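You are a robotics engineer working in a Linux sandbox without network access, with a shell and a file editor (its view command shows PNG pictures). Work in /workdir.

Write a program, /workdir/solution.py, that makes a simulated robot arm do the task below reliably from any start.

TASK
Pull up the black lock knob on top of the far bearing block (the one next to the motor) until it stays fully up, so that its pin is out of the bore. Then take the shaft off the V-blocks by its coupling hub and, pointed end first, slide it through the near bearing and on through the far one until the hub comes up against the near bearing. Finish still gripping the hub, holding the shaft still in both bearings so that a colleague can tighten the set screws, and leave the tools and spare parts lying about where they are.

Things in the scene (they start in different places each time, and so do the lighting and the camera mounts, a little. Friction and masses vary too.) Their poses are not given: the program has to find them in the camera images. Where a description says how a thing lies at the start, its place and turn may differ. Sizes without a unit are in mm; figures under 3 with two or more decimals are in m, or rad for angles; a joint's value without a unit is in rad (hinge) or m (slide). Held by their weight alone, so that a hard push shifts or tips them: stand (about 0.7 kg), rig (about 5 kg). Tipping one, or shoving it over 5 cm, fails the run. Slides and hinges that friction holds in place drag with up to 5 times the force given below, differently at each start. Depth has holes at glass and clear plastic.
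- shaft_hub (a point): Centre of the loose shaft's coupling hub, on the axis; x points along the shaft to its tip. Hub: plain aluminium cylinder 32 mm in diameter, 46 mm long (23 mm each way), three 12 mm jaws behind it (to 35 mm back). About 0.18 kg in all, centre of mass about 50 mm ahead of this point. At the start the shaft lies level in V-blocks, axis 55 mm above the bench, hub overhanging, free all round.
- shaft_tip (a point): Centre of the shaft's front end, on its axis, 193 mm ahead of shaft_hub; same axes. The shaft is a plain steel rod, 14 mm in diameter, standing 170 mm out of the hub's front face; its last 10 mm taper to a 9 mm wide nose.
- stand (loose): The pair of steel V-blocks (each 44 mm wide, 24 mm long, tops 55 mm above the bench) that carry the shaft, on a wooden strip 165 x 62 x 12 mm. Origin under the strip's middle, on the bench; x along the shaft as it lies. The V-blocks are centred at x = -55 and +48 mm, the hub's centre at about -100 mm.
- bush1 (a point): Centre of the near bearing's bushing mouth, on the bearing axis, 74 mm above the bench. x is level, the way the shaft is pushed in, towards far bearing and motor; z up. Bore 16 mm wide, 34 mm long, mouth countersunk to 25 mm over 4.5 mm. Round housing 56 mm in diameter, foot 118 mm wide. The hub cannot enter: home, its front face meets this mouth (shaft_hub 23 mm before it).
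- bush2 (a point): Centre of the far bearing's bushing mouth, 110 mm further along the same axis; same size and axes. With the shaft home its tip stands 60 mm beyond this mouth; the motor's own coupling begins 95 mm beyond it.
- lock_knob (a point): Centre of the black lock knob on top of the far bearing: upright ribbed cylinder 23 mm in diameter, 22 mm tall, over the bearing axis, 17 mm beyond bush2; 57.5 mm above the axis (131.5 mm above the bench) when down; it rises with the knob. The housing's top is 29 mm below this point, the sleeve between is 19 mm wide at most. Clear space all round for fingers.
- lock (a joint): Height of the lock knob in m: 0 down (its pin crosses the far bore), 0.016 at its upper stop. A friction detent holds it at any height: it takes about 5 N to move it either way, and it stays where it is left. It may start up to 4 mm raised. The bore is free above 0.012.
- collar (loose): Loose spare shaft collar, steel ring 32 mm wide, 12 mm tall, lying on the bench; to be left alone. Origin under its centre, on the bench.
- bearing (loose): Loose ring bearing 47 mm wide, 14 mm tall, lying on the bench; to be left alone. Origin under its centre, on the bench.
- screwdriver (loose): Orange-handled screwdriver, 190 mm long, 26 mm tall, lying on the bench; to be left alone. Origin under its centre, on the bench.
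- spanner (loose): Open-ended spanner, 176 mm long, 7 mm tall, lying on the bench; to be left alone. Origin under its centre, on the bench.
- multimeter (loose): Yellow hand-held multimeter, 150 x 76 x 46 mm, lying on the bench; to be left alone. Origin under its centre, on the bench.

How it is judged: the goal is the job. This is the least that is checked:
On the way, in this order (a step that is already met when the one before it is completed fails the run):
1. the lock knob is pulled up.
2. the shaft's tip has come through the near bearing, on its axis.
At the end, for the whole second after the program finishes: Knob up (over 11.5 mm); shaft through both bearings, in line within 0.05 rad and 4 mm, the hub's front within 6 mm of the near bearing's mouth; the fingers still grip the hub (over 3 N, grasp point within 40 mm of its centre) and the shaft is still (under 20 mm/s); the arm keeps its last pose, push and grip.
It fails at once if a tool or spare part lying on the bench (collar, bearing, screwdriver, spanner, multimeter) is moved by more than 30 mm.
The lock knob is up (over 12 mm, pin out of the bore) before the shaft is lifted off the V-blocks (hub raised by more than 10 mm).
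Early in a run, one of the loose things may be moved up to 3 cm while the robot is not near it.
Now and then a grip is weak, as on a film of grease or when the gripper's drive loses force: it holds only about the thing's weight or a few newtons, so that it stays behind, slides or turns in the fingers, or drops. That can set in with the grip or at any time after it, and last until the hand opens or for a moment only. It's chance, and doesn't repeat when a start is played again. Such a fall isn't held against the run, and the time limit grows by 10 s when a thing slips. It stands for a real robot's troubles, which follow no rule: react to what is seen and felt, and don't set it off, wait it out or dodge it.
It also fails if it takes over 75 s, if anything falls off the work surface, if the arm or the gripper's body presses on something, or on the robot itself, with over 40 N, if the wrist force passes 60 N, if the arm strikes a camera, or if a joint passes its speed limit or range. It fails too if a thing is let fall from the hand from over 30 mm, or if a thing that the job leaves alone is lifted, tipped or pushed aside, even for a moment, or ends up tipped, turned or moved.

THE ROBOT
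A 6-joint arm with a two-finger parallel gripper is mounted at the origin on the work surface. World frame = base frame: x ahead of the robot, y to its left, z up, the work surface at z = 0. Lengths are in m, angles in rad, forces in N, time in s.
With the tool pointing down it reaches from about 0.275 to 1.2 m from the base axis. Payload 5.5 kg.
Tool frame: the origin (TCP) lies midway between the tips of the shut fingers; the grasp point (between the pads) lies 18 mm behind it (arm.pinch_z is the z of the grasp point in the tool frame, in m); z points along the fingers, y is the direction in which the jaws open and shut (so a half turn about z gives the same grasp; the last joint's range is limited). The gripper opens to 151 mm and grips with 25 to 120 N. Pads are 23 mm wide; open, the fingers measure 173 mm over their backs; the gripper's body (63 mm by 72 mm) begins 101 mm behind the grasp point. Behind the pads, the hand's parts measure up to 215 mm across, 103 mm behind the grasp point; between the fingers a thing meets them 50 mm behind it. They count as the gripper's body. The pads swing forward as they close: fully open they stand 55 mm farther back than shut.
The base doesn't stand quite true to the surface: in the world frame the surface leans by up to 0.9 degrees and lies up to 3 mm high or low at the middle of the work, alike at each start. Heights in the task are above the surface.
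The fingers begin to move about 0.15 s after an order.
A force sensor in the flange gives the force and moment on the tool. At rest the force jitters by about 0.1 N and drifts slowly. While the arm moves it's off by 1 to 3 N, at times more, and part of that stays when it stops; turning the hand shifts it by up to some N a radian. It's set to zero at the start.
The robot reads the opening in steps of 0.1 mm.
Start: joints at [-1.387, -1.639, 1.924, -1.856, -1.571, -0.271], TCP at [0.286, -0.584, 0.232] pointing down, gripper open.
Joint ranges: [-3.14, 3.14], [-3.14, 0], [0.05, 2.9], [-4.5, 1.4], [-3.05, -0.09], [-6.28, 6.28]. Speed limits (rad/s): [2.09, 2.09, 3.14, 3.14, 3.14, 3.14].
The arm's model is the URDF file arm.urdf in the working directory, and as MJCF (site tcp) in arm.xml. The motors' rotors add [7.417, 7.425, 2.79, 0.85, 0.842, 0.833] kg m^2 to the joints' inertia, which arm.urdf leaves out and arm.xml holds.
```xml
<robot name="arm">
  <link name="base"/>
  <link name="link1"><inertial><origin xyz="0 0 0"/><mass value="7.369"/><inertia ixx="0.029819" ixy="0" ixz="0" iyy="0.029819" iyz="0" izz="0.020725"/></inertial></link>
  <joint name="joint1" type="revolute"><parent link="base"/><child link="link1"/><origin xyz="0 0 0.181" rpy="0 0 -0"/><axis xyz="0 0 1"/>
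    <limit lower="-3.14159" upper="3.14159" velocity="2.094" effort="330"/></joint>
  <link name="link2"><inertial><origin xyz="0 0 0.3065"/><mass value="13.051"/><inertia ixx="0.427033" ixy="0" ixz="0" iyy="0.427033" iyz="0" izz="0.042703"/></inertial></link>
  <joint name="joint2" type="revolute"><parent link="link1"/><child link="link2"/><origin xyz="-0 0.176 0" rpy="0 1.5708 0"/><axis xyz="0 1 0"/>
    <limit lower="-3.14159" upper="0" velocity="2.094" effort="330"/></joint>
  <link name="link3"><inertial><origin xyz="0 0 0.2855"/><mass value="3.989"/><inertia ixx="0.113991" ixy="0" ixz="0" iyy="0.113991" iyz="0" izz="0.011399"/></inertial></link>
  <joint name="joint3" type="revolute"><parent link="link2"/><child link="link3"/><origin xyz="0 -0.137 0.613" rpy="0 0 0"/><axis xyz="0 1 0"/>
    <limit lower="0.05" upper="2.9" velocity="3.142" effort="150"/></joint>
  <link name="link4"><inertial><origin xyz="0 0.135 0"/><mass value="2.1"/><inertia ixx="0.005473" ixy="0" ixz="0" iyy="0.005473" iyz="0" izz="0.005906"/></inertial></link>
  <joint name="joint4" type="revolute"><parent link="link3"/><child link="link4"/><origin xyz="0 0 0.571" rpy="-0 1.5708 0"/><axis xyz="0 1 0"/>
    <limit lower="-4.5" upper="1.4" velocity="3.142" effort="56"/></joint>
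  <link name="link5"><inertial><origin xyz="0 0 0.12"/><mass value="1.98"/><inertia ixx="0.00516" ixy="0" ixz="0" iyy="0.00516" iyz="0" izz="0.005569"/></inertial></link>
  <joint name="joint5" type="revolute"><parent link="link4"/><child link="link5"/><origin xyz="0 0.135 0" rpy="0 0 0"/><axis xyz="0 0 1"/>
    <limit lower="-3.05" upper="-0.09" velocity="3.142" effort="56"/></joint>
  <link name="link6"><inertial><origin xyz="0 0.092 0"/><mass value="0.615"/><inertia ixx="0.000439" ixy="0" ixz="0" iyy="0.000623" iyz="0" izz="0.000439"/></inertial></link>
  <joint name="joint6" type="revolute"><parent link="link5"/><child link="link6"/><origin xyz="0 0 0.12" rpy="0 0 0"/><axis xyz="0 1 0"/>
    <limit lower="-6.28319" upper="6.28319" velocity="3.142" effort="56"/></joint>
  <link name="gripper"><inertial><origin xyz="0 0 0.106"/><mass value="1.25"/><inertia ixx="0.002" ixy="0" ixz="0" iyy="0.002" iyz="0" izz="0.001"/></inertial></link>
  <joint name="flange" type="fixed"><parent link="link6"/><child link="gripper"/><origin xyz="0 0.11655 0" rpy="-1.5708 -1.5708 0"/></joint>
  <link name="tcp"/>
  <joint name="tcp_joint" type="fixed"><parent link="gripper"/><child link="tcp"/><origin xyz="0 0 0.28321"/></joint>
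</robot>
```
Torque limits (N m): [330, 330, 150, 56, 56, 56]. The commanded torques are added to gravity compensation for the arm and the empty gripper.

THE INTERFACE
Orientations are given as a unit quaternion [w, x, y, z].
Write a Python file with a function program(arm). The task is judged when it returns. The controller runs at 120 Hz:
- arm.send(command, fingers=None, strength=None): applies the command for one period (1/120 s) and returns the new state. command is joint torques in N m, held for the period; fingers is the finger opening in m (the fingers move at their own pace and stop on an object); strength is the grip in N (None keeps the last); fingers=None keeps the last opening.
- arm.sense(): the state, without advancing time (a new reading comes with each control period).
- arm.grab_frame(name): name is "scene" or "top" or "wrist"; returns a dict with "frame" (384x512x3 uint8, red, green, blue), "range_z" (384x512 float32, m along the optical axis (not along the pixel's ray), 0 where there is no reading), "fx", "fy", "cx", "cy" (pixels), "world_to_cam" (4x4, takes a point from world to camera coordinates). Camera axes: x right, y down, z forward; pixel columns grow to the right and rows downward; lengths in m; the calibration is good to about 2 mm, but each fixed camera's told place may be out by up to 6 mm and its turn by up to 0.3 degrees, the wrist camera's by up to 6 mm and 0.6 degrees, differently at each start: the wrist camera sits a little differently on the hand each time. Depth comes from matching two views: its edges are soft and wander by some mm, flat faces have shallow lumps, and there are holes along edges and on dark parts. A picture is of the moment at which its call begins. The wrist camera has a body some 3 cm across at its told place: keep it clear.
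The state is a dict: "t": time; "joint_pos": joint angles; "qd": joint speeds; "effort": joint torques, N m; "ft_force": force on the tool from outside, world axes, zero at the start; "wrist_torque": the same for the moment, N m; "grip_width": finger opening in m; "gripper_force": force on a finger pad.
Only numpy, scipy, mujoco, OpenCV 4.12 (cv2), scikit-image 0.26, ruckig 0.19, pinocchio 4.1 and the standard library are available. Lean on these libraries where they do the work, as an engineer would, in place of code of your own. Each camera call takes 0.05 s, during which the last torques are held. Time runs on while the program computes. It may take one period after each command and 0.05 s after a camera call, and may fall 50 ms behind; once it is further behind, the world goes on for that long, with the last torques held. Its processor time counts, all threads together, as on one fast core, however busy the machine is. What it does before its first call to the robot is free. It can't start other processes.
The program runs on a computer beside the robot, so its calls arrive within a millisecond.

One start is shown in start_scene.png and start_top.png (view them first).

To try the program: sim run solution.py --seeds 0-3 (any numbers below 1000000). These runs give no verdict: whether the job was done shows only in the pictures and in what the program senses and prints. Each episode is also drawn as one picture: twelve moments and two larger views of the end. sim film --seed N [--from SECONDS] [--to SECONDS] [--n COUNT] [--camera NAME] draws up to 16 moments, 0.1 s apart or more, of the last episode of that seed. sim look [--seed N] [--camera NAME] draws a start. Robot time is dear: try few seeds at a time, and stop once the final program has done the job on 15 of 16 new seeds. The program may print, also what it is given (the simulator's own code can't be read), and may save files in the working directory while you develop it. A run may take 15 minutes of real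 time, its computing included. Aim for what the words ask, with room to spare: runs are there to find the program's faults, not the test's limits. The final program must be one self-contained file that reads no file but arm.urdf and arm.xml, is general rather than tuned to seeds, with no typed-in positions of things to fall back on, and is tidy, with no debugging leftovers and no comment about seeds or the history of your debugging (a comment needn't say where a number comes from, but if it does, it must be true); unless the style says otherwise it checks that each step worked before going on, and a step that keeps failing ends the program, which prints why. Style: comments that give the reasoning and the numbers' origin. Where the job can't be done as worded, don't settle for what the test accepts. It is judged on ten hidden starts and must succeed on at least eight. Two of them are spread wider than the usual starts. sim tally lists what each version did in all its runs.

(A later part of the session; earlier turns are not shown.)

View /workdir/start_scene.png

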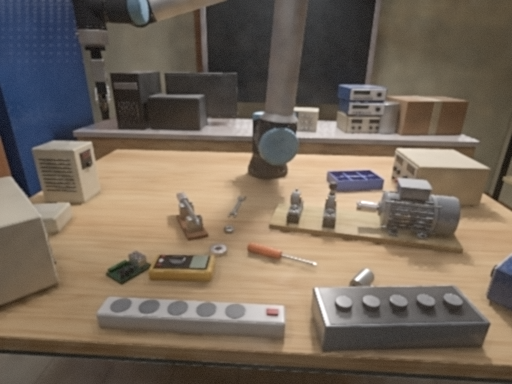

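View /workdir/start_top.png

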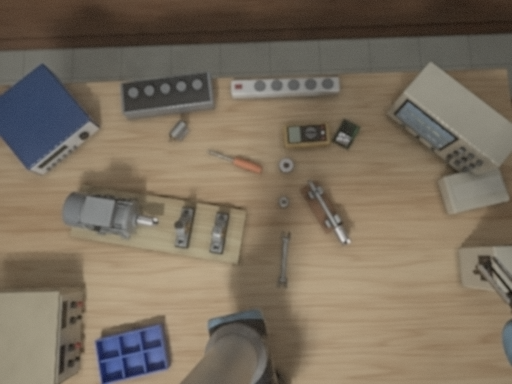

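```bash
cd /workdir; cat >> solution.py <<'E'

    def search(self, probes, anchor_range, near=None, radius=np.inf, count=1):
        """The best matches of a shape, as poses whose z is the height at the anchor.

        A probe (x1, y1, x2, y2, low, high) says how much higher one spot of the shape
        is than another. Differences do not care what the shape rests on. The shape's
        origin is tried on each cell of something narrow that stands out by 12 mm."""
        disc = cv2.getStructuringElement(cv2.MORPH_ELLIPSE, (13, 13))
        proud = cv2.morphologyEx(self.grid, cv2.MORPH_TOPHAT, disc) > 0.012
        cells = np.argwhere(proud & (self.grid > anchor_range[0]) & (self.grid < anchor_range[1]))
        if near is not None:
            cells = cells[np.linalg.norm(self.CORNER + cells * self.CELL - near[:2], axis=1) < radius]
        if len(cells) == 0:
            return []
        stride = [self.SHAPE[1], 1]
        anchors, flat = (cells @ stride)[:, None], self.grid.ravel()
        low, high = probes[:, 4:].T.astype(np.float32)
        yaws = np.linspace(-np.pi, np.pi, 120, endpoint=False)
        costs = []
        for yaw in yaws:
            turn = matrix([0, 0, 0, yaw, 0])[:2, :2].T / self.CELL
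            first, second = (flat.take(anchors + np.round(spots @ turn).astype(int) @ stride, mode="clip")
                             for spots in (probes[:, :2], probes[:, 2:4]))
            miss = np.maximum(low - (first - second), (first - second) - high)
            costs.append(np.clip(miss, 0, 0.008).sum(axis=1))   # capped: a hidden spot costs little
        best_yaw, cost = np.argmin(costs, axis=0), np.min(costs, axis=0)
        matches = []
        while len(matches) < count and np.isfinite(cost.min()):
            i = cost.argmin()
            matches.append(np.r_[self.CORNER + cells[i] * self.CELL, flat[anchors[i, 0]], yaws[best_yaw[i]], 0])
            cost[np.linalg.norm(cells - cells[i], axis=1) * self.CELL < 0.04] = np.inf
        return matches


# =============================================================== the rig

# In mm from the knob, compared with the board midway between the bearings. In wrist
# pictures the board is 18 mm high, the feet 56 to 64 mm and the motor's coupling 90 mm.
RIG_PROBES = np.array(
    [(x + dx, y, -55, y, 70, 88) for x in (-110, 0) for dx in (-8, 8) for y in (-16, 16)]
    + [(x + dx, y, -55, y, 34, 50) for x in (-110, 0) for dx in (-10, 10) for y in (-50, 50)]
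    + [(x + dx, y, -55, y, -20, 8) for x in (-110, 0) for dx in (-30, 30) for y in (-45, 45)]
    + [(x, y, -55, 0, 118, 145) for x, y in ((-6, 0), (6, 0), (0, -6), (0, 6))]
    + [(x, 0, -55, 0, 62, 78) for x in (100, 115)]) / 1000


def cylinder(along, radial, half_length, radius):
    """Signed distance from a solid cylinder."""
    a, r = np.abs(along) - half_length, radial - radius
    return np.hypot(np.maximum(a, 0), np.maximum(r, 0)) + np.minimum(np.maximum(a, r), 0)


def housing_distance(points):
    """Signed distance, in the rig's frame, from the two housings with their bushes."""
    x, y, z = points.T
    along = x - BORE_LENGTH / 2 - BEARING_PITCH * (x > (BORE_LENGTH + BEARING_PITCH) / 2)
    radial = np.hypot(y, z)
    return np.minimum(cylinder(along, radial, HOUSING_HALF, HOUSING_RADIUS),
                      cylinder(along, radial, BORE_LENGTH / 2, BUSH_RADIUS))


def rig_distance(unknowns, points):
    """Signed distance from housings and knob; unknowns are (x, y, yaw, lock)."""
    inside = local(rig_pose(unknowns), points)
    x, y, z = inside.T
    knob = cylinder(z - (KNOB_Z - AXIS_HEIGHT) - unknowns[3], np.hypot(x - KNOB_X, y), KNOB_HALF, KNOB_RADIUS)
    return np.minimum(housing_distance(inside), knob)


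def rig_pose(unknowns):
    return np.array([unknowns[0], unknowns[1], AXIS_HEIGHT, unknowns[2], 0])


def robust_fit(residuals, start):
    """Least squares that discounts points more than the depth noise (1 mm) off."""
    return least_squares(residuals, start, loss="cauchy", f_scale=0.001, x_scale="jac",
                         xtol=1e-5, ftol=1e-4, max_nfev=12).x


def spot_rig(heights, near=None, radius=np.inf):
    """Rough (x, y, yaw, lock) of the rig in a height map."""
    top = KNOB_Z + KNOB_HALF
    matches = heights.search(RIG_PROBES, (top - 0.010, top + LOCK_TRAVEL + 0.010), near, radius)
    if not matches:
        raise Failure("the lock knob is not to be seen")
    x, y, z, yaw, _ = shifted(matches[0], x=-KNOB_X)
    return np.array([x, y, yaw, z - top])


def fit_rig(points, rough):
    """Fit (x, y, yaw, lock) to a wrist cloud. Also returns the indices of its inliers."""
    index = np.flatnonzero(points[:, 2] > AXIS_HEIGHT + 0.003)      # clear of the feet
    index = index[rig_distance(rough, points[index]) < 0.03]
    unknowns = spot_rig(HeightMap(points), shifted(rig_pose(rough), x=KNOB_X), 0.04)
    for gate in (0.008, 0.003):
        near = index[np.abs(rig_distance(unknowns, points[index])) < gate]
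        if len(near) < 300:
            raise Failure("the wrist camera does not see the bearings")
        chosen = points[thin(near, 900)]
        unknowns = robust_fit(lambda u: rig_distance(u, chosen), unknowns)
    return unknowns, near


def calibrate(views, bench_points, rig_points, plane, rig):
    """Fit camera mounting error, bench plane and rig pose to several wrist views.

    A mounting error turns with the hand while the scene does not, which tells the two
    apart. Returns the three and the median misfit."""
    def residuals(u):
        out = []
        for view, on_bench, on_rig in zip(views, bench_points, rig_points):
            transform = view.to_bench(u[6:9], u[:6])
            out += [apply(transform, on_bench)[:, 2], rig_distance(u[9:], apply(transform, on_rig))]
        return np.concatenate(out)

    u = robust_fit(residuals, np.r_[np.zeros(6), plane, rig])
    return u[:6], u[6:9], u[9:], np.median(np.abs(residuals(u)))


# =============================================================== the shaft

# In mm from the hub's centre: a thin ridge, led by a wide one that is 9 mm higher and
# ends behind the jaws. That end tells it from the screwdriver with its long handle.
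SHAFT_PROBES = np.array(
    [(x, 0, x, y, 6, 150) for x in range(40, 181, 20) for y in (-18, 18)]
    + [(x, 0, x + 30, 0, -10, 10) for x in range(35, 156, 30)]
    + [(x, 0, x, y, 16, 150) for x in (-15, 12) for y in (-28, 28)]
    + [(x, 0, x, y, -3, 7) for x in (-15, 12) for y in (-8, 8)]
    + [(x, 0, 34, 0, 5, 15) for x in (0, 8, 16)]
    + [(-15, 0, x, 0, 14, 150) for x in (-48, -56, -64)]
    + [(178, 0, 210, 0, 5, 150)]) / 1000


def shaft_distance(pose, points):
    """Signed distance from the shaft; the jaws count as more hub."""
    x, y, z = local(pose, points).T
    radial = np.hypot(y, z)
    hub = cylinder(x - (HUB_HALF - JAWS_END) / 2, radial, (HUB_HALF + JAWS_END) / 2, HUB_RADIUS)
    return np.minimum(hub, cylinder(x - TIP_X / 2, radial, TIP_X / 2, ROD_RADIUS))


def spot_shaft(heights, near=None, radius=np.inf, count=1):
    """Rough poses of the shaft in a height map, the likeliest first."""
    poses = []
    for match in heights.search(SHAFT_PROBES, (0.024, 0.13), near, radius, count):
        xs = np.linspace(0.06, 0.17, 12)
        rod = heights.heights(apply(matrix(match), np.outer(xs, [1, 0, 0]))) - ROD_RADIUS
        hub = match[2] - HUB_RADIUS
        poses.append(np.r_[match[:2], hub, match[3], np.arctan(np.median((hub - rod) / xs))])
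    return poses


def fit_shaft(points, pose, rod_seen):
    """Refine a rough pose. None unless the hub and rod_seen metres of rod are there."""
    points = points[shaft_distance(pose, points) < 0.04]
    for gate in (0.008, 0.004, 0.0025):
        # The upper half only: the tops of the V-blocks are level with the axis.
        near = (np.abs(shaft_distance(pose, points)) < gate) & (local(pose, points)[:, 2] > 0.002)
        if near.sum() < 100:
            return None
        chosen = thin(points[near], 500)
        pose = robust_fit(lambda p: shaft_distance(p, chosen), pose)

    x, y, z = local(pose, points).T
    radial = np.hypot(y, z)

    def length_seen(radius, start, stop):
        on_top = (np.abs(radial - radius) < 0.0015) & (z > radius / 2)
        counts, _ = np.histogram(x[on_top], np.arange(start, stop + 0.001, 0.005))
        return 0.005 * np.sum(counts >= 15)

    is_shaft = (length_seen(HUB_RADIUS, -0.02, 0.02) >= 0.02 and length_seen(ROD_RADIUS, 0.03, 0.18) >= rod_seen
                and length_seen(HUB_RADIUS, -0.07, -0.045) < 0.015)
    return pose if is_shaft else None
E
sed -i 's/^HOUSING_HALF = 0.013/HOUSING_HALF = 0.013\nBUSH_RADIUS = 0.017/' solution.py
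cd dev; cat > t4.py <<'E'
import sys; sys.path.insert(0,'..')
from util import *
import solution as S, time
for p in sorted(glob.glob('../data/c0*')+glob.glob('../data/c1*')):
    d=pickle.load(open(p,'rb'));t=time.process_time()
    v=S.View(d['top']);pl=S.fit_plane(v);H=S.HeightMap(v.cloud(pl));t1=time.process_time()
    rig=S.spot_rig(H);t2=time.process_time();sh=S.spot_shaft(H,count=3);print(p,pl,rig,sh,t1-t,t2-t1,time.process_time()-t2)
    if 'v' not in d: continue
    for idx in ((2,3,4,5),(2,3,5),(2,4,5)):
        V=[S.View(d['v'][i]) for i in idx];B=[];R=[]
        for v in V:
            t=time.process_time();q=S.fit_plane(v);P=v.cloud(q);u,near=S.fit_rig(P,rig);B.append(S.thin(v.points[abs(P[:,2])<.003],400));R.append(v.points[S.thin(near,700)])
            if len(idx)==4:print(' ',u,len(near),time.process_time()-t)
        t=time.process_time();e,q,u,m=S.calibrate(V,B,R,pl,rig);print(e*1e3,q*1e3,u*1e3,m,time.process_time()-t)
    for v in V: print('  re',S.fit_rig(v.cloud(q,e),u)[0]*1e3)
    for i in (0,1):
        t=time.process_time();P=S.View(d['v'][i]).cloud(q,e);c=S.spot_shaft(S.HeightMap(P),sh[0],.06)[0];print(' shaft',c,S.fit_shaft(P[P[:,2]>.004],c,.05)*1e3,time.process_time()-t)
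cv2.imwrite('../m.png',cv2.resize(cv2.applyColorMap((np.clip(H.grid/.2,0,1)*255).astype(np.uint8),cv2.COLORMAP_TURBO)[330:60:-1,520:80:-1],None,fx=3,fy=3,interpolation=0))
E
OMP_NUM_THREADS=1 OPENBLAS_NUM_THREADS=1 python t4.py
```

View /workdir/m.png

```text
../data/c0_0_1302.pkl [ 0.0105 -0.0091 -0.0036] [0.5707 0.0697 1.4661 0.0059] [array([ 0.404 , -0.332 ,  0.0561, -0.7854, -0.0039]), array([ 0.512 , -0.444 ,  0.0415,  2.3038, -0.1687]), array([ 0.724 , -0.048 ,  0.0086,  1.309 ,  0.014 ])] 0.032667244999999956 0.011870759000000008 0.09736229499999999
../data/c0_1_1304.pkl [ 0.0063 -0.0045 -0.0061] [0.6159 0.0786 1.7279 0.0048] [array([ 0.332 , -0.248 ,  0.0514,  0.1571, -0.0223]), array([ 0.488 , -0.228 ,  0.043 , -3.0369, -0.1065]), array([ 0.78  , -0.06  ,  0.0119,  1.4661,  0.0409])] 0.01845446499999992 0.011339558000000083 0.084415715
../data/c0_2_1303.pkl [ 0.0074 -0.0086 -0.0047] [0.4816 0.1678 1.3614 0.0039] [array([ 0.36  , -0.24  ,  0.0549,  0.4189,  0.0136]), array([ 0.516 , -0.176 ,  0.0464, -2.7751, -0.1074]), array([ 0.116 ,  0.464 ,  0.0236, -1.3614, -0.0227])] 0.01578751300000003 0.010727877999999968 0.08340206400000005
../data/c1_0.504_0.292.pkl [ 0.0074 -0.0086 -0.0047] [0.4816 0.1678 1.3614 0.0039] [array([ 0.36  , -0.24  ,  0.0549,  0.4189,  0.0136]), array([ 0.516 , -0.176 ,  0.0464, -2.7751, -0.1074]), array([ 0.116 ,  0.464 ,  0.0236, -1.3614, -0.0227])] 0.015190980999999937 0.00982074799999999 0.08135953200000001
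  [0.4769 0.145  1.3797 0.0025] 4154 0.03571867799999995
  [0.4734 0.1495 1.3791 0.0025] 4340 0.035059426999999976
  [0.4782 0.1536 1.3784 0.0027] 4954 0.03310956499999995
  [0.4777 0.1525 1.376  0.002 ] 5648 0.03578647700000004
[0. 0. 0. 0. 0. 0.] [ 7.3966 -8.5537 -4.712 ] [ 481.5952  167.7753 1361.3568    3.9487] 0.0031665049615957896 0.013867280999999787
[0. 0. 0. 0. 0. 0.] [ 7.3966 -8.5537 -4.712 ] [ 481.5952  167.7753 1361.3568    3.9487] 0.003327537913530547 0.010337038000000076
[0. 0. 0. 0. 0. 0.] [ 7.3966 -8.5537 -4.712 ] [ 481.5952  167.7753 1361.3568    3.9487] 0.003124099961093591 0.010917359000000015
  re [ 477.4273  145.2174 1379.928     1.649 ]
  re [ 477.3875  153.8361 1379.0301    2.1544]
  re [ 476.916   152.4711 1379.0611    2.9802]
 shaft [ 0.352  -0.244   0.0565  0.3665  0.003 ] [ 360.1319 -242.2387   54.8075  397.4985   -0.801 ] 0.04242601200000018
 shaft [ 0.352  -0.24    0.0551  0.3142  0.0012] [ 361.228  -242.077    54.92    397.0875    0.3219] 0.03930290000000003
../data/c1_0.596_0.200.pkl [ 0.0063 -0.0045 -0.0061] [0.6159 0.0786 1.7279 0.0048] [array([ 0.332 , -0.248 ,  0.0514,  0.1571, -0.0223]), array([ 0.488 , -0.228 ,  0.043 , -3.0369, -0.1065]), array([ 0.78  , -0.06  ,  0.0119,  1.4661,  0.0409])] 0.017157643 0.012387488999999974 0.08638606700000007
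  [0.6434 0.0553 1.7545 0.0025] 4148 0.034769017000000124
  [0.6417 0.0631 1.7542 0.0024] 4574 0.03751383900000005
  [0.6491 0.0644 1.7523 0.0024] 4894 0.03575196699999994
  [0.6494 0.0636 1.7511 0.0026] 5307 0.03578236800000001
[0. 0. 0. 0. 0. 0.] [ 6.3203 -4.5345 -6.1302] [ 615.8672   78.5636 1727.876     4.7562] 0.009707843639832386 0.015277651999999975
[0. 0. 0. 0. 0. 0.] [ 6.3203 -4.5345 -6.1302] [ 615.8672   78.5636 1727.876     4.7562] 0.009819077279197855 0.011357648000000165
[0. 0. 0. 0. 0. 0.] [ 6.3203 -4.5345 -6.1302] [ 615.8672   78.5636 1727.876     4.7562] 0.008819417079478656 0.011606498999999992
  re [ 643.2781   56.2578 1754.0385    2.8852]
  re [ 648.7453   64.4866 1752.2765    3.1089]
  re [ 647.7794   63.3463 1746.5508    4.2883]
 shaft [ 0.328  -0.252   0.058   0.1047 -0.0034] [ 334.5992 -256.1183   57.1262  143.5298   -0.7291] 0.03942646999999999
 shaft [ 0.332  -0.26    0.0576  0.2094  0.3734] [ 334.6977 -255.8614   56.9786  141.1594   -3.5072] 0.03988090100000008
```

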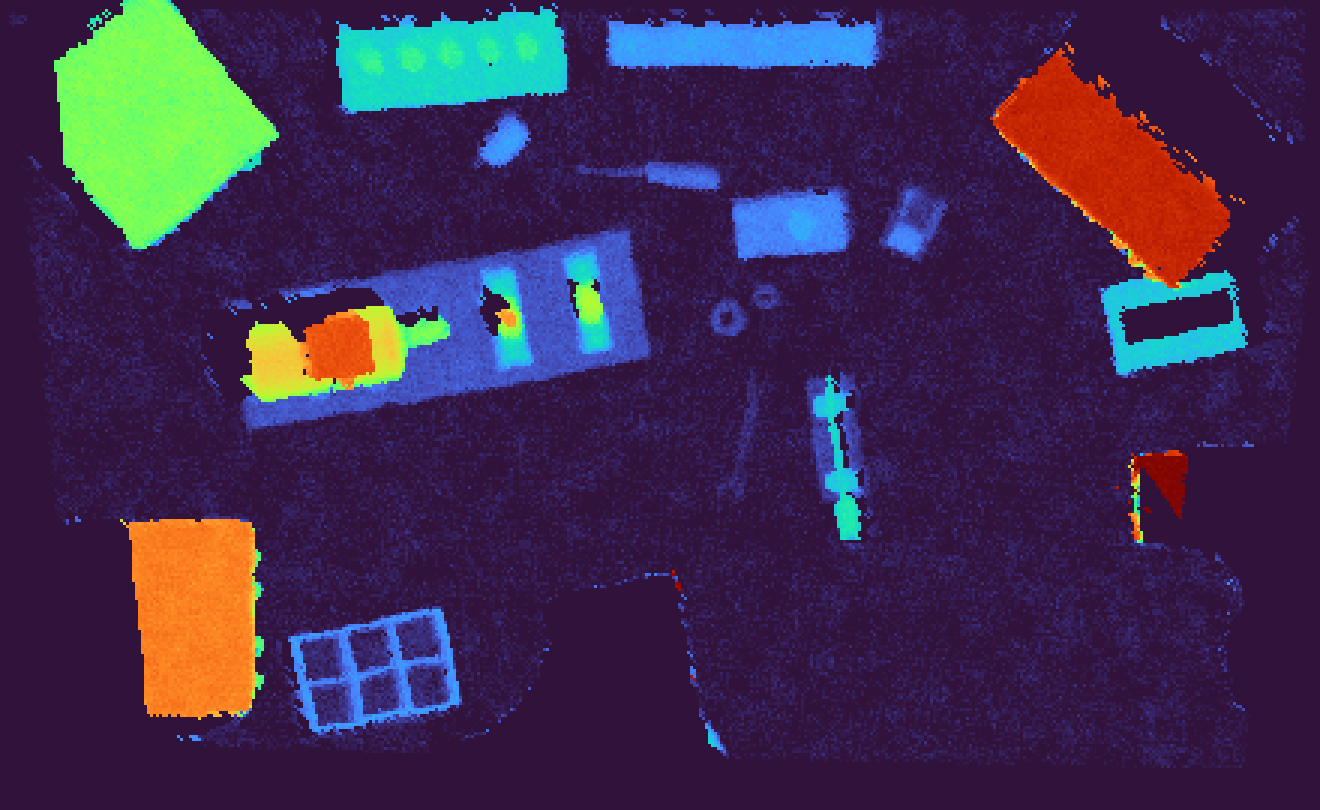

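```bash
cd /workdir; sim film --seed 1 --camera top --from 0 --to 6 --n 12
```

```text
picture: /workdir/pics/part_0_1.png
```

View /workdir/pics/part_0_1.png

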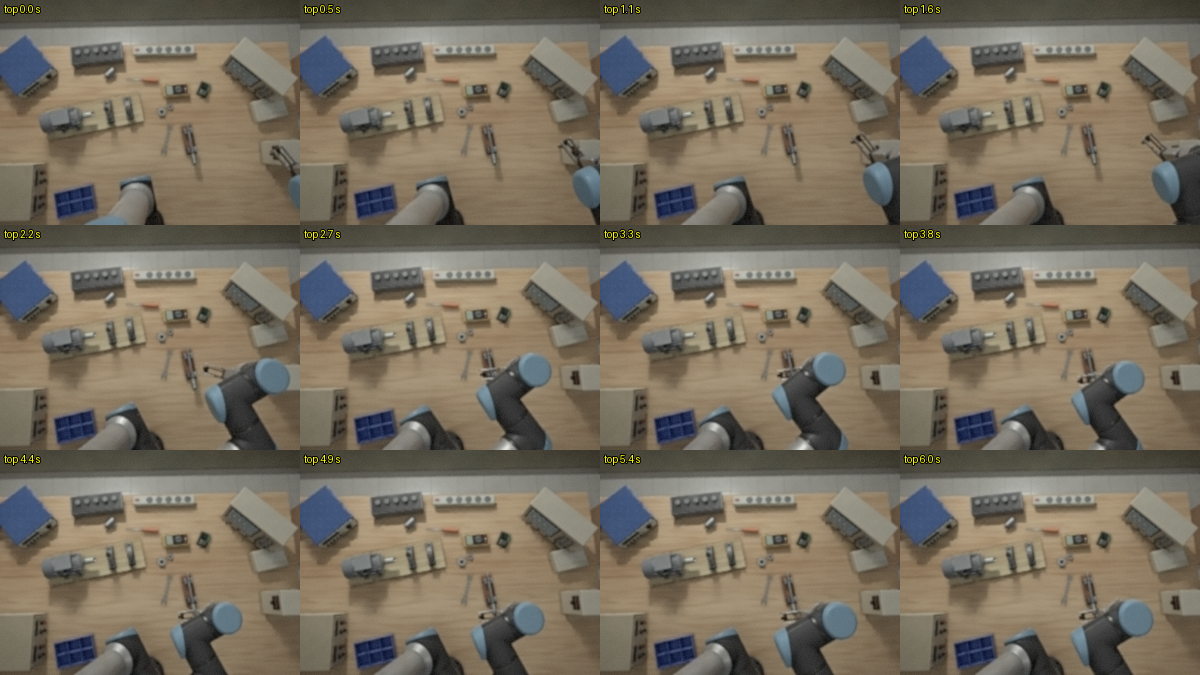

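```bash
cd /workdir; python - <<'E'
s=open('solution.py').read()
a=s.index('def robust_fit'); b=s.index('def spot_rig')
s=s[:a]+'''def robust_fit(residuals, start, scales=(0.003, 0.001)):
    """Least squares, reweighted to discount points that are more than a scale off.
    The scales narrow down to the wrist camera's depth noise, just under 1 mm."""
    unknowns = start
    for scale in scales:
        weights = 1 / np.hypot(1, residuals(unknowns) / scale)
        unknowns = least_squares(lambda u: weights * residuals(u), unknowns, x_scale=1.0, max_nfev=3).x
    return unknowns


'''+s[b:]
s=s.replace("np.r_[np.zeros(6), plane, rig])","np.r_[np.zeros(6), plane, rig], (0.005, 0.002, 0.001))")
s=s.replace('''    index = np.flatnonzero(points[:, 2] > AXIS_HEIGHT + 0.003)      # clear of the feet
    index = index[rig_distance(rough, points[index]) < 0.03]
    unknowns = spot_rig(HeightMap(points), shifted(rig_pose(rough), x=KNOB_X), 0.04)
''','''    # The rig may have been moved by 30 mm, and two cameras may disagree by 25 mm.
    unknowns = spot_rig(HeightMap(points), shifted(rig_pose(rough), x=KNOB_X), 0.06)
    index = np.flatnonzero(points[:, 2] > AXIS_HEIGHT + 0.003)      # clear of the feet
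''')
a=s.index('    CEILING ='); b=s.index('    def heights')
s=s[:a]+'''    CEILING = 0.23                      # below the open fingers whenever a map is made

    def __init__(self, points):
        self.grid = np.zeros(self.SHAPE, np.float32)
        self.update(points)

    def update(self, points):
        """Overwrite the cells that these points cover."""
        points = points[(points[:, 2] > -0.02) & (points[:, 2] < self.CEILING)]
        cells = np.round((points[:, :2] - self.CORNER) / self.CELL).astype(int)
        inside = np.all((cells >= 0) & (cells < self.SHAPE), axis=1)
        new = np.full(self.SHAPE, -1, np.float32)
        np.maximum.at(new.ravel(), cells[inside] @ [self.SHAPE[1], 1], points[inside, 2].astype(np.float32))
        new = np.where(new > -1, new, cv2.morphologyEx(new, cv2.MORPH_CLOSE, np.ones((3, 3), np.uint8)))
        self.grid = np.where(new > -1, np.maximum(new, 0), self.grid)

'''+s[b:]
s=s.replace('''    def search(self''','''    def highest(self, pose, xs, ys):
        """The greatest height under a rectangle given in the frame of the pose."""
        x, y = np.meshgrid(*(np.linspace(a, b, 2 + int(abs(b - a) / 0.003)) for a, b in (xs, ys)))
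        return self.heights(apply(matrix(pose), np.c_[x.ravel(), y.ravel(), np.zeros(x.size)])).max()

    def search(self''')
s=s.replace('''

# =============================================================== geometry''','''

class Setback(Exception):
    """The shaft is not held or placed as planned, so it has to be gripped afresh."""


# =============================================================== geometry''')
s+='''

# =============================================================== the arm

class Robot:
    """Cartesian torque control of the hand, and the cameras."""
    PERIOD = 1 / 120
    # Joint damping in N m s/rad, rounded from a fit of torque to speed in free moves.
    # The same fit showed no dry friction, so a soft spring at the hand stays accurate.
    VISCOUS = np.array([4.8, 4.0, 1.4, 0.5, 0.5, 0.5])
    BANDWIDTH = 26.0                    # rad/s, well below the control rate of 754 rad/s

    def __init__(self, arm):
        self.model = mujoco.MjModel.from_xml_path("arm.xml")
        self.model.opt.gravity[:] = 0   # the arm compensates gravity itself
        self.data = mujoco.MjData(self.model)
        self.arm = arm
        self.hand_in_tool = rigid(np.diag([1.0, -1.0, -1.0]), [0, 0, arm.pinch_z])
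        self.plane = np.zeros(3)
        self.bench = np.eye(4)
        self.mount_error = np.zeros(6)
        self.stiffness = None           # None is the stiff servo, else six springs in hand axes
        self.load = np.zeros(6)         # joint torques for whatever the model leaves out
        self.steady_torque = np.zeros(6)
        self.spring = np.zeros(3)       # the force with which the springs push, hand axes
        self.force = np.zeros(3)        # smoothed sensor force, world axes
        self.fingers, self.strength = None, None
        self.read(arm.sense())
        self.target = pose_of(self.hand)

    def read(self, state):
        self.state = state
        self.force += 0.3 * (state["ft_force"] - self.force)
        self.data.qpos[:], self.data.qvel[:] = state["joint_pos"], state["qd"]
        mujoco.mj_forward(self.model, self.data)
        self.in_world = rigid(self.data.site_xmat[0].reshape(3, 3), self.data.site_xpos[0]) @ self.hand_in_tool

    @property
    def time(self):
        return self.state["t"]

    @property
    def hand(self):
        """The measured hand-to-bench transform."""
        return np.linalg.inv(self.bench) @ self.in_world

    def send(self, torque):
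        self.read(self.arm.send(torque, fingers=self.fingers, strength=self.strength))

    def twist(self, rates):
        """World linear and angular velocity for rates of change of the target pose."""
        yaw = self.target[3]
        angular = [-np.sin(yaw) * rates[4], np.cos(yaw) * rates[4], rates[3]]
        return np.r_[self.bench[:3, :3] @ rates[:3], self.bench[:3, :3] @ angular]

    def tick(self, velocity=np.zeros(5), acceleration=np.zeros(5)):
        """One control period towards self.target. Returns the torque sent."""
        model, data, speeds = self.model, self.data, self.state["qd"]
        jacobian, jacobian_rate, inertia = np.zeros((3, 6, 6))
        point, body = self.in_world[:3, 3].copy(), model.site_bodyid[0]
        mujoco.mj_jac(model, data, jacobian[:3], jacobian[3:], point, body)
        mujoco.mj_jacDot(model, data, jacobian_rate[:3], jacobian_rate[3:], point, body)
        mujoco.mj_fullM(model, data, inertia)
        inverse = np.linalg.inv(jacobian)
        mass = inverse.T @ inertia @ inverse

        goal, turn = self.bench @ matrix(self.target), self.in_world[:3, :3]
        error = np.r_[goal[:3, 3] - point, Rotation.from_matrix(goal[:3, :3] @ turn.T).as_rotvec()]
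        if self.stiffness is None:
            springs, dampers = self.BANDWIDTH ** 2 * mass, 1.8 * self.BANDWIDTH * mass
            self.load += jacobian.T @ springs @ error * 5 * self.PERIOD     # integral action, 5 /s
        else:
            axes = np.kron(np.eye(2), turn)
            springs = axes @ np.diag(self.stiffness) @ axes.T
            squares, modes = eigh(springs, mass)                            # damp each mode at 0.9
            dampers = mass @ modes @ np.diag(1.8 * np.sqrt(squares)) @ modes.T @ mass
        self.spring = turn.T @ (springs @ error)[:3]

        wrench = springs @ error + mass @ (self.twist(acceleration) - jacobian_rate @ speeds)
        self.steady_torque = jacobian.T @ wrench + data.qfrc_bias + self.VISCOUS * speeds + self.load
        torque = self.steady_torque + jacobian.T @ dampers @ (self.twist(velocity) - jacobian @ speeds)
        self.send(torque)
        return torque

    def hold(self, seconds):
        """Stay at the target. Returns the mean torque that took."""
        return np.mean([self.tick() for _ in range(round(seconds / self.PERIOD))], axis=0)

    def soften(self, stiffness):
        """Go from the stiff servo to springs, with the weight in the hand balanced."""
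        self.load = self.hold(0.3)
        self.stiffness = stiffness

    def stiffen(self):
        """Go back to the stiff servo where the hand is now, so nothing stays strained."""
        pose = pose_of(self.hand)
        pose[3] = self.target[3] + wrap(pose[3] - self.target[3])
        self.target, self.stiffness = pose, None

    def set_bench(self, plane):
        """Adopt a better bench plane, gradually because the target moves with it."""
        for share in (1 - np.cos(np.linspace(0, np.pi, 25))) / 2:
            self.bench = bench_frame(self.plane + share * (plane - self.plane))
            self.tick()
        self.plane = plane

    def follow(self, path, length, speed, stop=None):
        """Move along path(s), s from 0 to 1, which is `length` metres long.
        Brakes when stop() turns true; returns whether that happened."""
        self.tick()                     # catches up with any time spent computing
        length = max(length, 1e-4)
        plan, trajectory, planner = ruckig.InputParameter(1), ruckig.Trajectory(1), ruckig.Ruckig(1)
        plan.target_position, plan.max_velocity = [length], [speed]
        plan.max_acceleration, plan.max_jerk = [1.2], [10.0]
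        planner.calculate(plan, trajectory)
        start, stopped, step = self.time, False, 1e-3
        while True:
            elapsed = min(self.time - start, trajectory.duration)
            (distance,), (velocity,), (acceleration,) = trajectory.at_time(elapsed)
            s = distance / length
            before, self.target, after = path(s - step), path(s), path(s + step)
            slope = (after - before) / (2 * step * length)
            bend = (after - 2 * self.target + before) / (step * length) ** 2
            self.tick(slope * velocity, slope * acceleration + bend * velocity ** 2)
            if elapsed >= trajectory.duration:
                return stopped
            if not stopped and stop is not None and stop():
                state = trajectory.at_time(min(self.time - start, trajectory.duration))
                plan.current_position, plan.current_velocity, plan.current_acceleration = state
                plan.control_interface = ruckig.ControlInterface.Velocity
                plan.max_acceleration, plan.max_jerk = [2.5], [40.0]
                planner.calculate(plan, trajectory)
                start, stopped = self.time, True

    def nearest_turn(self, pose):
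        """The same pose with the yaw that is least turning away. Joint 6 is joint 1
        minus the yaw, so a yaw within 4.5 keeps it inside its range of 6.28."""
        yaw = self.target[3] + wrap(pose[3] - self.target[3])
        return np.r_[pose[:3], yaw if abs(yaw) < 4.5 else wrap(yaw), pose[4]]

    def move(self, pose, speed=0.45, stop=None):
        """Move straight to a pose; see follow()."""
        start = self.target
        change = self.nearest_turn(pose) - start
        # Turns count as length too: at full speed 1.5 rad/s of yaw and 0.75 rad/s of
        # pitch. With 1.1 rad/s about the base, joint 6 stays below its 3.14 rad/s.
        closest = np.linalg.norm(start[:2] + np.outer(np.linspace(0, 1, 9), change[:2]), axis=1).min()
        length = max(np.linalg.norm(change[:3]), speed * np.linalg.norm(change[:2]) / (1.1 * closest),
                     0.3 * abs(change[3]), 0.6 * abs(change[4]))
        return self.follow(lambda s: start + s * change, length, speed, stop)

    def set_fingers(self, opening, strength=None):
        """Order an opening and wait until the fingers are there or have stopped."""
        self.fingers, self.strength = opening, strength
        widths = []
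        while abs(self.state["grip_width"] - opening) > 0.001 and len(widths) < 360:
            self.tick()
            widths.append(self.state["grip_width"])
            if len(widths) > 36 and np.ptp(widths[-12:]) < 0.00015:     # past the 0.15 s delay
                break

    def look(self, camera="wrist"):
        """A picture, and the hand-to-bench transform at its moment. The last torque is
        held meanwhile, so one without the noisy damping term is sent first."""
        self.send(self.steady_torque)
        hand = self.hand
        view = View(self.arm.grab_frame(camera))
        self.read(self.arm.sense())
        return view, hand

    def wrist_cloud(self):
        view, hand = self.look()
        return view.cloud(self.plane, self.mount_error), hand


# =============================================================== the job

class Job:
    WIDE_OPEN = 0.151                   # keeps the fingers out of the wrist picture
    VIEW_HEIGHT = 0.21                  # the open fingers then clear the 0.17 m motor by 0.07 m
    STANDOFF = 0.035                    # from tip to mouth at the end of the carry
    TRIES = 5
    # Springs in N/m and N m/rad. Sideways they give enough for a few mm of error to cost
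    # only a few N; along the direction of work they are firmer.
    PULL_SPRINGS = np.array([1500, 1500, 8000, 150, 150, 60])
    GRIP_SPRINGS = np.array([3000, 1000, 3000, 100, 100, 40])
    PUSH_SPRINGS = np.array([3000, 1200, 1200, 100, 50, 40])

    def __init__(self, arm):
        self.robot = Robot(arm)
        self.parked = self.robot.target.copy()      # the start pose hides nothing from the top camera
        self.map = None                 # obstacles
        self.rig = None                 # (x, y, yaw, lock)
        self.held = None                # the shaft's pose in the hand
        self.pickup = None              # the hand's pose when it gripped the shaft
        self.last_check = 0.0

    def run(self):
        self.map = self.overview()
        self.rig = spot_rig(self.map)
        shafts = spot_shaft(self.map, count=3)
        self.survey()
        self.raise_knob()
        for _ in range(self.TRIES):
            shaft, surroundings = self.find_shaft(shafts)
            try:
                self.grip(shaft, surroundings)
                if self.depth(shaft) < 0.01:
                    self.bring_to_bore()
                self.push_home()
                self.check_result()
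                return
            except Setback as setback:
                self.note(f"{setback}; letting go to grip again")
                shafts = [self.let_go()]
        raise Failure(f"the shaft was not home after {self.TRIES} grips")

    def note(self, text):
        print(f"{self.robot.time:5.1f} s: {text}")

    # ------------------------------------------------------------ looking

    def overview(self):
        """A height map from the top camera, levelled by the bench as it sees it."""
        view, _ = self.robot.look("top")
        heights = HeightMap(view.cloud(fit_plane(view)))
        self.robot.hold(0.05)
        return heights

    def view_from_above(self, point, yaw, pitch=0.0):
        """Bring a point into the middle of the wrist picture, about 0.35 m off."""
        robot = self.robot
        robot.fingers = self.WIDE_OPEN
        robot.move(shifted(np.r_[point[:2], AXIS_HEIGHT, yaw, pitch], z=self.VIEW_HEIGHT - AXIS_HEIGHT))
        robot.set_fingers(self.WIDE_OPEN)
        robot.hold(0.1)

    def rise(self):
        """Straight up and clear of everything, opening wide only above the knob's height."""
        robot = self.robot
        robot.move(np.r_[robot.target[:2], self.VIEW_HEIGHT, robot.target[3], 0])
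        robot.fingers = self.WIDE_OPEN

    def view_rig(self, yaw, pitch=0.0):
        self.view_from_above(shifted(rig_pose(self.rig), x=(BEARING_PITCH + BORE_LENGTH) / 2), yaw, pitch)

    def survey(self):
        """Calibrate the wrist camera on the rig. Opposite views show the sideways errors
        of its mounting; the tilted one shows those along and about the fingers."""
        robot = self.robot
        for _ in range(3):
            views, on_bench, on_rig = [], [], []
            for turn, pitch in ((-np.pi, 0), (-np.pi / 2, -0.35), (0, 0)):
                self.view_rig(self.rig[2] + turn, pitch)
                view, _ = robot.look()
                plane = fit_plane(view)
                points = view.cloud(plane)
                self.rig, inliers = fit_rig(points, self.rig)
                views.append(view)
                on_bench.append(thin(view.points[np.abs(points[:, 2]) < 0.003], 500))
                on_rig.append(view.points[thin(inliers, 900)])
            robot.hold(0.1)
            error, plane, self.rig, misfit = calibrate(views, on_bench, on_rig, plane, self.rig)
            # The mounting is promised to 6 mm and 0.6 degrees; twice that is a bad fit.
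            if misfit < 0.0008 and np.abs(error[:3]).max() < 0.012 and np.abs(error[3:]).max() < 0.021:
                robot.mount_error = error
                robot.set_bench(plane)
                for view in views:
                    self.map.update(view.cloud(plane, error)[::3])
                    robot.tick()
                return
            self.note("the views of the rig do not agree; looking again")
        raise Failure("the wrist camera could not be calibrated on the rig")

    def find_shaft(self, guesses):
        """The shaft's pose and a height map around it. Tries the guesses, then what the
        top camera finds once the arm is out of its way."""
        robot = self.robot
        for _ in range(3):
            for guess in guesses:
                for _ in range(2):
                    self.view_from_above(shifted(guess, x=0.085), guess[3])
                    points, _ = robot.wrist_cloud()
                    heights = HeightMap(points)
                    points = points[points[:, 2] > 0.004]
                    shaft = fit_shaft(points, guess, 0.05)
                    for rough in [] if shaft is not None else spot_shaft(heights, guess, 0.15, count=2):
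                        robot.hold(0.05)
                        shaft = fit_shaft(points, rough, 0.05)
                        if shaft is not None:
                            break
                    if shaft is None:
                        break
                    if np.linalg.norm(shaft[:2] - guess[:2]) < 0.05 and abs(wrap(shaft[3] - guess[3])) < 0.4:
                        self.map.update(points[::3])
                        return shaft, heights
                    guess = shaft       # seen at the edge of the picture: look again squarely
            self.note("the shaft is not where it was expected; searching with the top camera")
            robot.move(self.parked)
            robot.hold(0.1)
            self.map = self.overview()
            guesses = spot_shaft(self.map, count=2)
        raise Failure("the shaft could not be found")

    # ------------------------------------------------------------ the knob

    def raise_knob(self):
        for _ in range(self.TRIES):
            self.pull_knob()
            self.rise()
            self.view_rig(self.rig[2])
            # The whole pose is fitted again, in case the pull has shifted the rig.
            self.rig, _ = fit_rig(self.robot.wrist_cloud()[0], self.rig)
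            self.note(f"the knob is {1000 * self.rig[3]:.1f} mm up")
            if self.rig[3] > LOCK_TRAVEL - 0.0015:      # its height is measured to about 0.5 mm
                return
        raise Failure("the lock knob does not come fully up")

    def pull_knob(self):
        robot = self.robot
        lock = np.clip(self.rig[3], 0, LOCK_TRAVEL)
        # 3 mm above its centre: the pads cover the knob and the tips clear the housing.
        grasp = at_height(shifted(rig_pose(self.rig), x=KNOB_X), KNOB_Z + lock + 0.003)
        robot.fingers = 0.05
        robot.move(at_height(grasp, self.VIEW_HEIGHT - 0.01))
        robot.move(grasp, 0.15)
        robot.soften(self.PULL_SPRINGS)
        robot.set_fingers(0.0, 70)      # two pads at 70 N against a drag of up to 25 N
        robot.hold(0.1)
        if abs(robot.state["grip_width"] - 2 * KNOB_RADIUS) < 0.004:
            remaining, bottom, rest, drags = LOCK_TRAVEL - lock, robot.hand[2, 3], robot.force[2], [0.0]

            def at_stop():
                # The stop shows as a pull above the drag so far. Ending there matters:
                # a much harder pull would lift this end of the 5 kg rig.
                risen, pull = robot.hand[2, 3] - bottom, rest - robot.force[2]
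                if risen < remaining - 0.002:
                    drags.append(pull)
                    return pull > 40
                return pull > max(drags) + 4 or risen > remaining + 0.002

            robot.move(shifted(grasp, z=remaining + 0.008), 0.015, at_stop)
            robot.hold(0.1)
        robot.stiffen()
        robot.set_fingers(0.05)

    # ------------------------------------------------------------ holding the shaft

    def grip(self, shaft, surroundings):
        """Grip the hub from above, keeping the fingers off whatever lies beside it."""
        robot = self.robot
        shaft = np.r_[shaft[:4], np.clip(shaft[4], -0.4, 0.4)]
        options = []
        for slide in (0, -0.005, 0.005, -0.010):
            for opening in (0.056, 0.046, 0.040):
                pose = shifted(shaft, x=slide)
                outer = opening / 2 + FINGER_THICKNESS + 0.002
                floor = max(surroundings.highest(pose, (-PAD_HALF - 0.002, PAD_HALF + 0.002), (side * 0.023, side * outer))
                            for side in (-1, 1))
                # Higher than 11 mm, the pads would no longer reach past the hub's axis.
                raised = np.clip(floor + FINGER_REACH + 0.001 - pose[2], 0, 0.011)
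                options.append((raised + 0.2 * abs(slide) - 0.1 * opening, opening, at_height(pose, pose[2] + raised)))
        _, opening, grasp = min(options, key=lambda option: option[0])

        self.held, self.pickup = pose_of(np.linalg.inv(matrix(grasp)) @ matrix(shaft)), grasp
        robot.fingers = opening
        robot.move(at_height(grasp, max(grasp[2] + 0.05, 0.14)))
        robot.set_fingers(opening)
        robot.move(at_height(grasp, grasp[2] + 0.03), 0.3)
        robot.soften(self.GRIP_SPRINGS)
        if robot.move(grasp, 0.06, lambda: robot.spring[2] < -8):
            raise Setback("the fingers met something on the way down")
        robot.set_fingers(0.0, 90)
        robot.hold(0.1)
        robot.stiffen()
        self.pickup = robot.target
        if not self.grip_feels_right():
            raise Setback("the fingers have no firm hold of the hub")
        self.measure_held()

    def grip_feels_right(self):
        state = self.robot.state
        return abs(state["grip_width"] - 2 * HUB_RADIUS) < 0.002 and state["gripper_force"] > 15

    def shaft_pose(self):
        return pose_of(self.robot.hand @ matrix(self.held))

    def hand_for(self, shaft):
        """The hand pose that puts the held shaft at a pose."""
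        angles = [shaft[3] - self.held[3] * np.cos(self.held[4]), shaft[4] - self.held[4]]
        return shifted(np.r_[shaft[:3], angles], *-self.held[:3])

    def depth(self, shaft):
        """How far the tip is past the near mouth; minus infinity if it is off the axis."""
        hub, tip = local(rig_pose(self.rig), np.array([shaft[:3], shifted(shaft, x=TIP_X)[:3]]))
        return tip[0] if np.hypot(*tip[1:]) < 0.012 and np.hypot(*hub[1:]) < 0.025 else -np.inf

    def see_held(self):
        """The shaft's pose in the hand by a wrist picture, or None if it is not there."""
        points, hand = self.robot.wrist_cloud()
        self.last_check = self.robot.time
        inside = apply(np.linalg.inv(hand), points)
        # The pads keep the shaft in the hand's middle plane, and stay out of this slab.
        slab = (np.abs(inside[:, 1]) < HUB_RADIUS - 0.003) & (np.linalg.norm(inside, axis=1) < 0.2) & (inside[:, 2] < 0.045)
        points, inside = points[slab], inside[slab]
        inside = inside[(housing_distance(local(rig_pose(self.rig), points)) > 0.002) & (points[:, 2] > 0.004)]
        held = fit_shaft(inside, self.held, 0.02)
        if held is None:                # it may have swung about the pads
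            sample = thin(inside, 1500)
            swings = [np.array([x, 0, z, 0, pitch]) for x in (-0.006, 0.006) for z in (-0.012, -0.005, 0.002)
                      for pitch in np.arange(-0.2, 1.3, 0.06)]
            held = fit_shaft(inside, max(swings, key=lambda p: np.sum(np.abs(shaft_distance(p, sample)) < 0.002)), 0.02)
        return held

    def measure_held(self):
        """Measure how the shaft sits in the hand; raises if that is no hold to go on with."""
        held = self.see_held()
        if held is None:
            raise Setback("the shaft is not to be seen in the hand")
        self.held = held
        # The pads must still cover the hub's axis, and the hand be able to lean enough.
        if not self.grip_feels_right() or abs(held[0]) > 0.015 or abs(held[2]) > 0.013 or abs(held[4]) > 0.6:
            raise Setback("the shaft is badly held")

    def slipping(self):
        """Whether the shaft has moved in the hand. Its weight is lost in the force
        sensor's errors during a move, so the camera checks five times a second."""
        if not self.grip_feels_right():
            return True
        if self.robot.time - self.last_check < 0.2:
            return False
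        held = self.see_held()
        return held is None or np.linalg.norm(held[:3] - self.held[:3]) > 0.004 or abs(held[4] - self.held[4]) > 0.025

    def let_go(self):
        """Put the shaft down, unless the bearing or nothing holds it, and draw back.
        Returns where it should be lying."""
        robot = self.robot
        if robot.stiffness is not None:
            robot.stiffen()
        robot.hold(0.3)
        if robot.state["grip_width"] > ROD_RADIUS and self.depth(self.shaft_pose()) < BORE_LENGTH:
            self.put_down()
        shaft = self.shaft_pose()
        robot.set_fingers(0.044)
        self.rise()
        return shaft

    def put_down(self):
        """Lower the shaft until it is supported: back where it was picked up if it is
        still over that spot, else about its tip, which a slipped shaft is resting on."""
        robot = self.robot

        def landed():
            return robot.spring[2] < -5

        robot.soften(self.GRIP_SPRINGS)
        if np.linalg.norm(robot.target[:2] - self.pickup[:2]) < 0.015:
            robot.move(self.pickup, 0.05, landed)
        else:
            start, hand = self.shaft_pose(), robot.target
            tip = shifted(start, x=TIP_X)

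            def about_tip(height, swing, pitch):
                return shifted(np.r_[tip[:2], height, start[3] + swing, pitch], x=-TIP_X)

            def clutter(swing):
                pose = about_tip(0, swing, 0)
                return (self.map.highest(pose, (-0.04, 0.03), (-0.04, 0.04))
                        + self.map.highest(pose, (0.03, 0.15), (-0.012, 0.012)) + 0.01 * abs(swing))

            swing = min(np.linspace(-0.6, 0.6, 13), key=clutter)
            tip_rest = min(tip[2], ROD_RADIUS + self.map.highest(tip, (-0.01, 0), (-0.004, 0.004)))
            level = np.arcsin((HUB_RADIUS - tip_rest) / TIP_X)

            def path(s):
                # The swing is done by halfway, before the hub is low enough to sweep things.
                turned = swing * np.sin(np.pi * min(s, 0.5)) ** 2
                shaft = about_tip(tip[2] + s * (tip_rest - tip[2]), turned, start[4] + s * (level - start[4]))
                return np.r_[hand[:3] + shaft[:3] - start[:3], hand[3] + turned, hand[4] * (1 - s)]

            robot.follow(path, start[2] - HUB_RADIUS + 2 * TIP_X * abs(swing), 0.1, landed)
            self.held[4] = level - robot.target[4]
        robot.stiffen()

    # ------------------------------------------------------------ carrying and inserting

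    def at_depth(self, depth):
        """The shaft's pose on the bearing axis with its tip this far past the near mouth."""
        return shifted(rig_pose(self.rig), x=depth - TIP_X)

    def carry(self):
        """Take the shaft to the standoff, no higher than needed, so that a slip is a short
        fall. Returns early, and True, if it slips."""
        start, goal = self.shaft_pose(), self.at_depth(-self.STANDOFF)
        change = self.robot.nearest_turn(self.hand_for(goal))[3] - self.robot.target[3]
        height = goal[2]
        for s in np.linspace(0, 1, 30):
            pose = np.r_[start[:3] + s * (goal[:3] - start[:3]), start[3] + s * change, 0]
            height = max(height, self.map.highest(pose, (-0.045, 0.035), (-0.04, 0.04)) + FINGER_REACH + 0.012,
                         self.map.highest(pose, (0.035, TIP_X + 0.01), (-0.02, 0.02)) + ROD_RADIUS + 0.015)
        legs = ((np.r_[start[:2], height, start[3], 0], 0.08), (at_height(goal, height), 0.25), (goal, 0.1))
        return any(self.robot.move(self.hand_for(pose), speed, self.slipping) for pose, speed in legs)

    def bring_to_bore(self):
        """Carry the shaft over and feed its tip through the near bearing."""
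        robot = self.robot
        slips = 0
        for _ in range(self.TRIES):
            if not self.carry():
                robot.hold(0.1)
                self.measure_held()
                robot.move(self.hand_for(self.at_depth(-self.STANDOFF)), 0.05)
                robot.soften(self.PUSH_SPRINGS)

                def trouble():          # once the bore holds the tip, it cannot swing
                    return self.blocked() or (self.depth(self.shaft_pose()) < 0.005 and self.slipping())

                if not robot.move(self.hand_for(self.at_depth(BORE_LENGTH + 0.015)), 0.04, trouble):
                    return
                if self.depth(self.shaft_pose()) > -0.01:
                    robot.move(self.hand_for(self.at_depth(-self.STANDOFF)), 0.04)
                robot.stiffen()
            before = self.held
            robot.hold(0.15)
            self.measure_held()
            # A shaft that has merely shifted is carried on as it now sits, with the hand
            # leaning to suit. If it shifts again the grip is no good.
            slips += 1
            if slips > 1:
                raise Setback("the shaft keeps slipping, or does not enter the bore")
            self.note(f"stopped; the shaft has turned {self.held[4] - before[4]:.2f} rad in the hand")
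        raise Setback("the shaft does not enter the bore")

    def blocked(self):
        """A free shaft slides with 1 or 2 N. Stopping at 10 N leaves the 5 kg rig in place."""
        return self.robot.spring @ matrix(self.held)[:3, 0] > 10

    def push_home(self):
        robot = self.robot
        home = TIP_X - HUB_HALF
        if robot.stiffness is None:
            robot.soften(self.PUSH_SPRINGS)

        def trouble():
            return self.blocked() or not self.grip_feels_right()

        # After a new grip inside the bore, line up first.
        depth = min(self.depth(self.shaft_pose()), home - 0.005)
        for stop_at in (depth, home - 0.005):
            if robot.move(self.hand_for(self.at_depth(stop_at)), 0.05, trouble):
                raise Setback("the shaft stuck or slipped in the bearings")
        # Creep on until the hub is felt to touch, then keep a light push of about 3 N.
        if not robot.move(self.hand_for(self.at_depth(home + 0.008)), 0.01, trouble):
            raise Setback("the hub was not felt to reach the bearing")
        robot.move(self.hand_for(self.at_depth(self.depth(self.shaft_pose()) + 3 / self.PUSH_SPRINGS[0])), 0.02)
        robot.hold(0.3)

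    def check_result(self):
        self.measure_held()
        gap = TIP_X - HUB_HALF - self.depth(self.shaft_pose())
        self.robot.hold(0.2)
        if abs(gap) > 0.003 or not self.grip_feels_right():
            raise Setback(f"the hub is {1000 * gap:.1f} mm from the bearing, or loosely held")
        self.note(f"done: the shaft is through both bearings, measured gap at the hub {1000 * gap:.1f} mm")


def program(arm):
    job = Job(arm)
    try:
        job.run()
    except Failure as failure:
        job.note(f"stopped: {failure}")
        job.robot.hold(0.2)
'''
open('solution.py','w').write(s)
E
cat > dev/mk.py <<'E'
"""Builds dev/run.py = solution.py + a recorder (and an optional extra snippet)."""
import sys
s=open('solution.py').read()
s+='''
import pickle, os, time as _time
_program=program
class Rec:
    def __init__(s,arm): s.a=arm; s.pinch_z=arm.pinch_z; s.L=[]; s.F=[]; s.job=None; s.t=0
    def sense(s): return s.a.sense()
    def send(s,c,fingers=None,strength=None):
        fingers,strength=hook(s,fingers,strength)
        st=s.a.send(c,fingers=fingers,strength=strength); r=s.job.robot; s.t=st['t']
        s.L.append((st,r.target,r.spring,r.in_world,r.bench)); return st
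    def grab_frame(s,n):
        f=s.a.grab_frame(n); s.F.append((s.t,n,f,s.job.robot.hand)); return f
def hook(s,f,g): return f,g
_see=Job.see_held
def see(self):
    h=_see(self); self.robot.arm.H.append((self.robot.time,h)); return h
Job.see_held=see
_init=Job.__init__
def init(self,arm): _init(self,arm); arm.job=self
Job.__init__=init
def program(arm):
    r=Rec(arm); r.H=[]
    try: _program(r)
    finally:
        j=r.job; np.set_printoptions(precision=2,suppress=True)
        name=f'data/r_{int(_time.time())%100000}_{j.rig[0]*1000:.0f}_{j.rig[1]*1000:.0f}.pkl'
        print(name,'mount',j.robot.mount_error*1e3,'plane',j.robot.plane*1e3,'rig',j.rig*1e3,'held',None if j.held is None else j.held*1e3)
        pickle.dump(dict(L=r.L,F=r.F,H=r.H,rig=j.rig,err=j.robot.mount_error,plane=j.robot.plane),open(name,'wb'))
'''
if len(sys.argv)>1: s+=open(sys.argv[1]).read()
open('dev/run.py','w').write(s)
E
cd dev; OMP_NUM_THREADS=1 OPENBLAS_NUM_THREADS=1 python t4.py | grep -v c0_
```

```text
../data/c1_0.504_0.292.pkl [ 0.0074 -0.0086 -0.0047] [0.4841 0.1666 1.4137 0.0016] [array([ 0.36  , -0.24  ,  0.0549,  0.4189,  0.0136]), array([ 0.516 , -0.176 ,  0.0464, -2.7751, -0.1074]), array([0.728 , 0.028 , 0.0134, 1.6755, 0.0963])] 0.018794535000000057 0.012597218999999993 0.085507306
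  [0.4768 0.145  1.3795 0.0024] 4155 0.040650010999999986
  [0.4734 0.1495 1.3795 0.0024] 4343 0.04209268199999994
  [0.4782 0.1537 1.379  0.0026] 4955 0.03886958000000007
  [0.4777 0.1524 1.3777 0.0021] 5639 0.04014676100000014
[-3.4444 -4.3909  4.9819  1.9571  7.7909  4.1524] [  8.3797  -8.9315 -11.9686] [ 477.7473  152.6036 1379.5995    2.2443] 0.0006432585648900382 0.07033557400000001
[-4.1281 -7.4294 10.463   1.8427  8.684   2.6713] [  8.8818  -8.5026 -18.3603] [ 478.6606  154.1384 1383.9911    2.0071] 0.0006376944199964242 0.053320641
[-3.789  -2.5001  2.1538  1.7572  7.8521  4.1584] [ 8.3773 -8.8576 -8.5639] [ 477.8313  152.0387 1378.6341    2.1403] 0.0005633988233143972 0.051061758999999984
  re [ 476.9277  147.3907 1379.0993    2.0894]
  re [ 477.807   151.4902 1377.9289    2.2468]
  re [ 477.839   151.492  1377.7024    2.4473]
 shaft [ 0.356  -0.244   0.0566  0.4189  0.001 ] [ 362.0619 -240.7836   54.8937  396.4225   -1.4628] 0.044107984000000044
 shaft [ 0.356  -0.248   0.0561  0.4712  0.0058] [ 362.7535 -240.2193   55.0413  396.7601   -2.6353] 0.039819760999999954
../data/c1_0.596_0.200.pkl [ 0.0063 -0.0045 -0.0061] [0.6224 0.0798 1.7802 0.0048] [array([ 0.336 , -0.244 ,  0.0589,  0.1047,  0.0605]), array([ 0.488 , -0.228 ,  0.043 , -3.0369, -0.1065]), array([ 0.78  , -0.06  ,  0.0119,  1.4661,  0.0409])] 0.01724553299999987 0.012791530000000106 0.082784513
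  [0.6435 0.0553 1.755  0.0025] 4173 0.03760988900000006
  [0.6419 0.0629 1.7553 0.0024] 4576 0.03664271799999996
  [0.6491 0.0645 1.7519 0.0024] 5100 0.037870128999999864
  [0.6492 0.0635 1.7505 0.0025] 5848 0.039853700999999964
[ 2.8181 -0.4529  5.8883  4.3451  2.0819  1.235 ] [  8.5775  -7.79   -12.2038] [ 640.6137   69.5171 1723.2273    2.5298] 0.00131053238169071 0.06688031200000011
[1.5983 1.3982 4.3924 4.9041 2.1444 0.4294] [  8.7216  -6.7254 -10.3303] [ 638.8133   69.21   1720.9471    2.4304] 0.0014961827100839651 0.04938206799999989
[ 3.0029  4.3885  1.9628  4.1018  3.8477 -0.403 ] [ 7.6392 -5.8422 -6.1003] [ 641.9693   71.2469 1740.6644    2.8456] 0.0015818118470693546 0.047488865999999685
  re [ 648.7476   53.632  1756.7678    1.5881]
  re [ 643.9349   67.1107 1752.7836    1.6207]
  re [ 643.304    65.7217 1750.2913    4.0899]
 shaft [ 0.328  -0.264   0.0569  0.1571 -0.0032] [ 332.0684 -261.0604   55.4145  143.9422   -4.2299] 0.040129250999999755
 shaft [ 0.328  -0.264   0.0565  0.1571  0.3674] [ 332.104  -260.6938   55.422   144.7395   -7.4455] 0.03882536000000014
```

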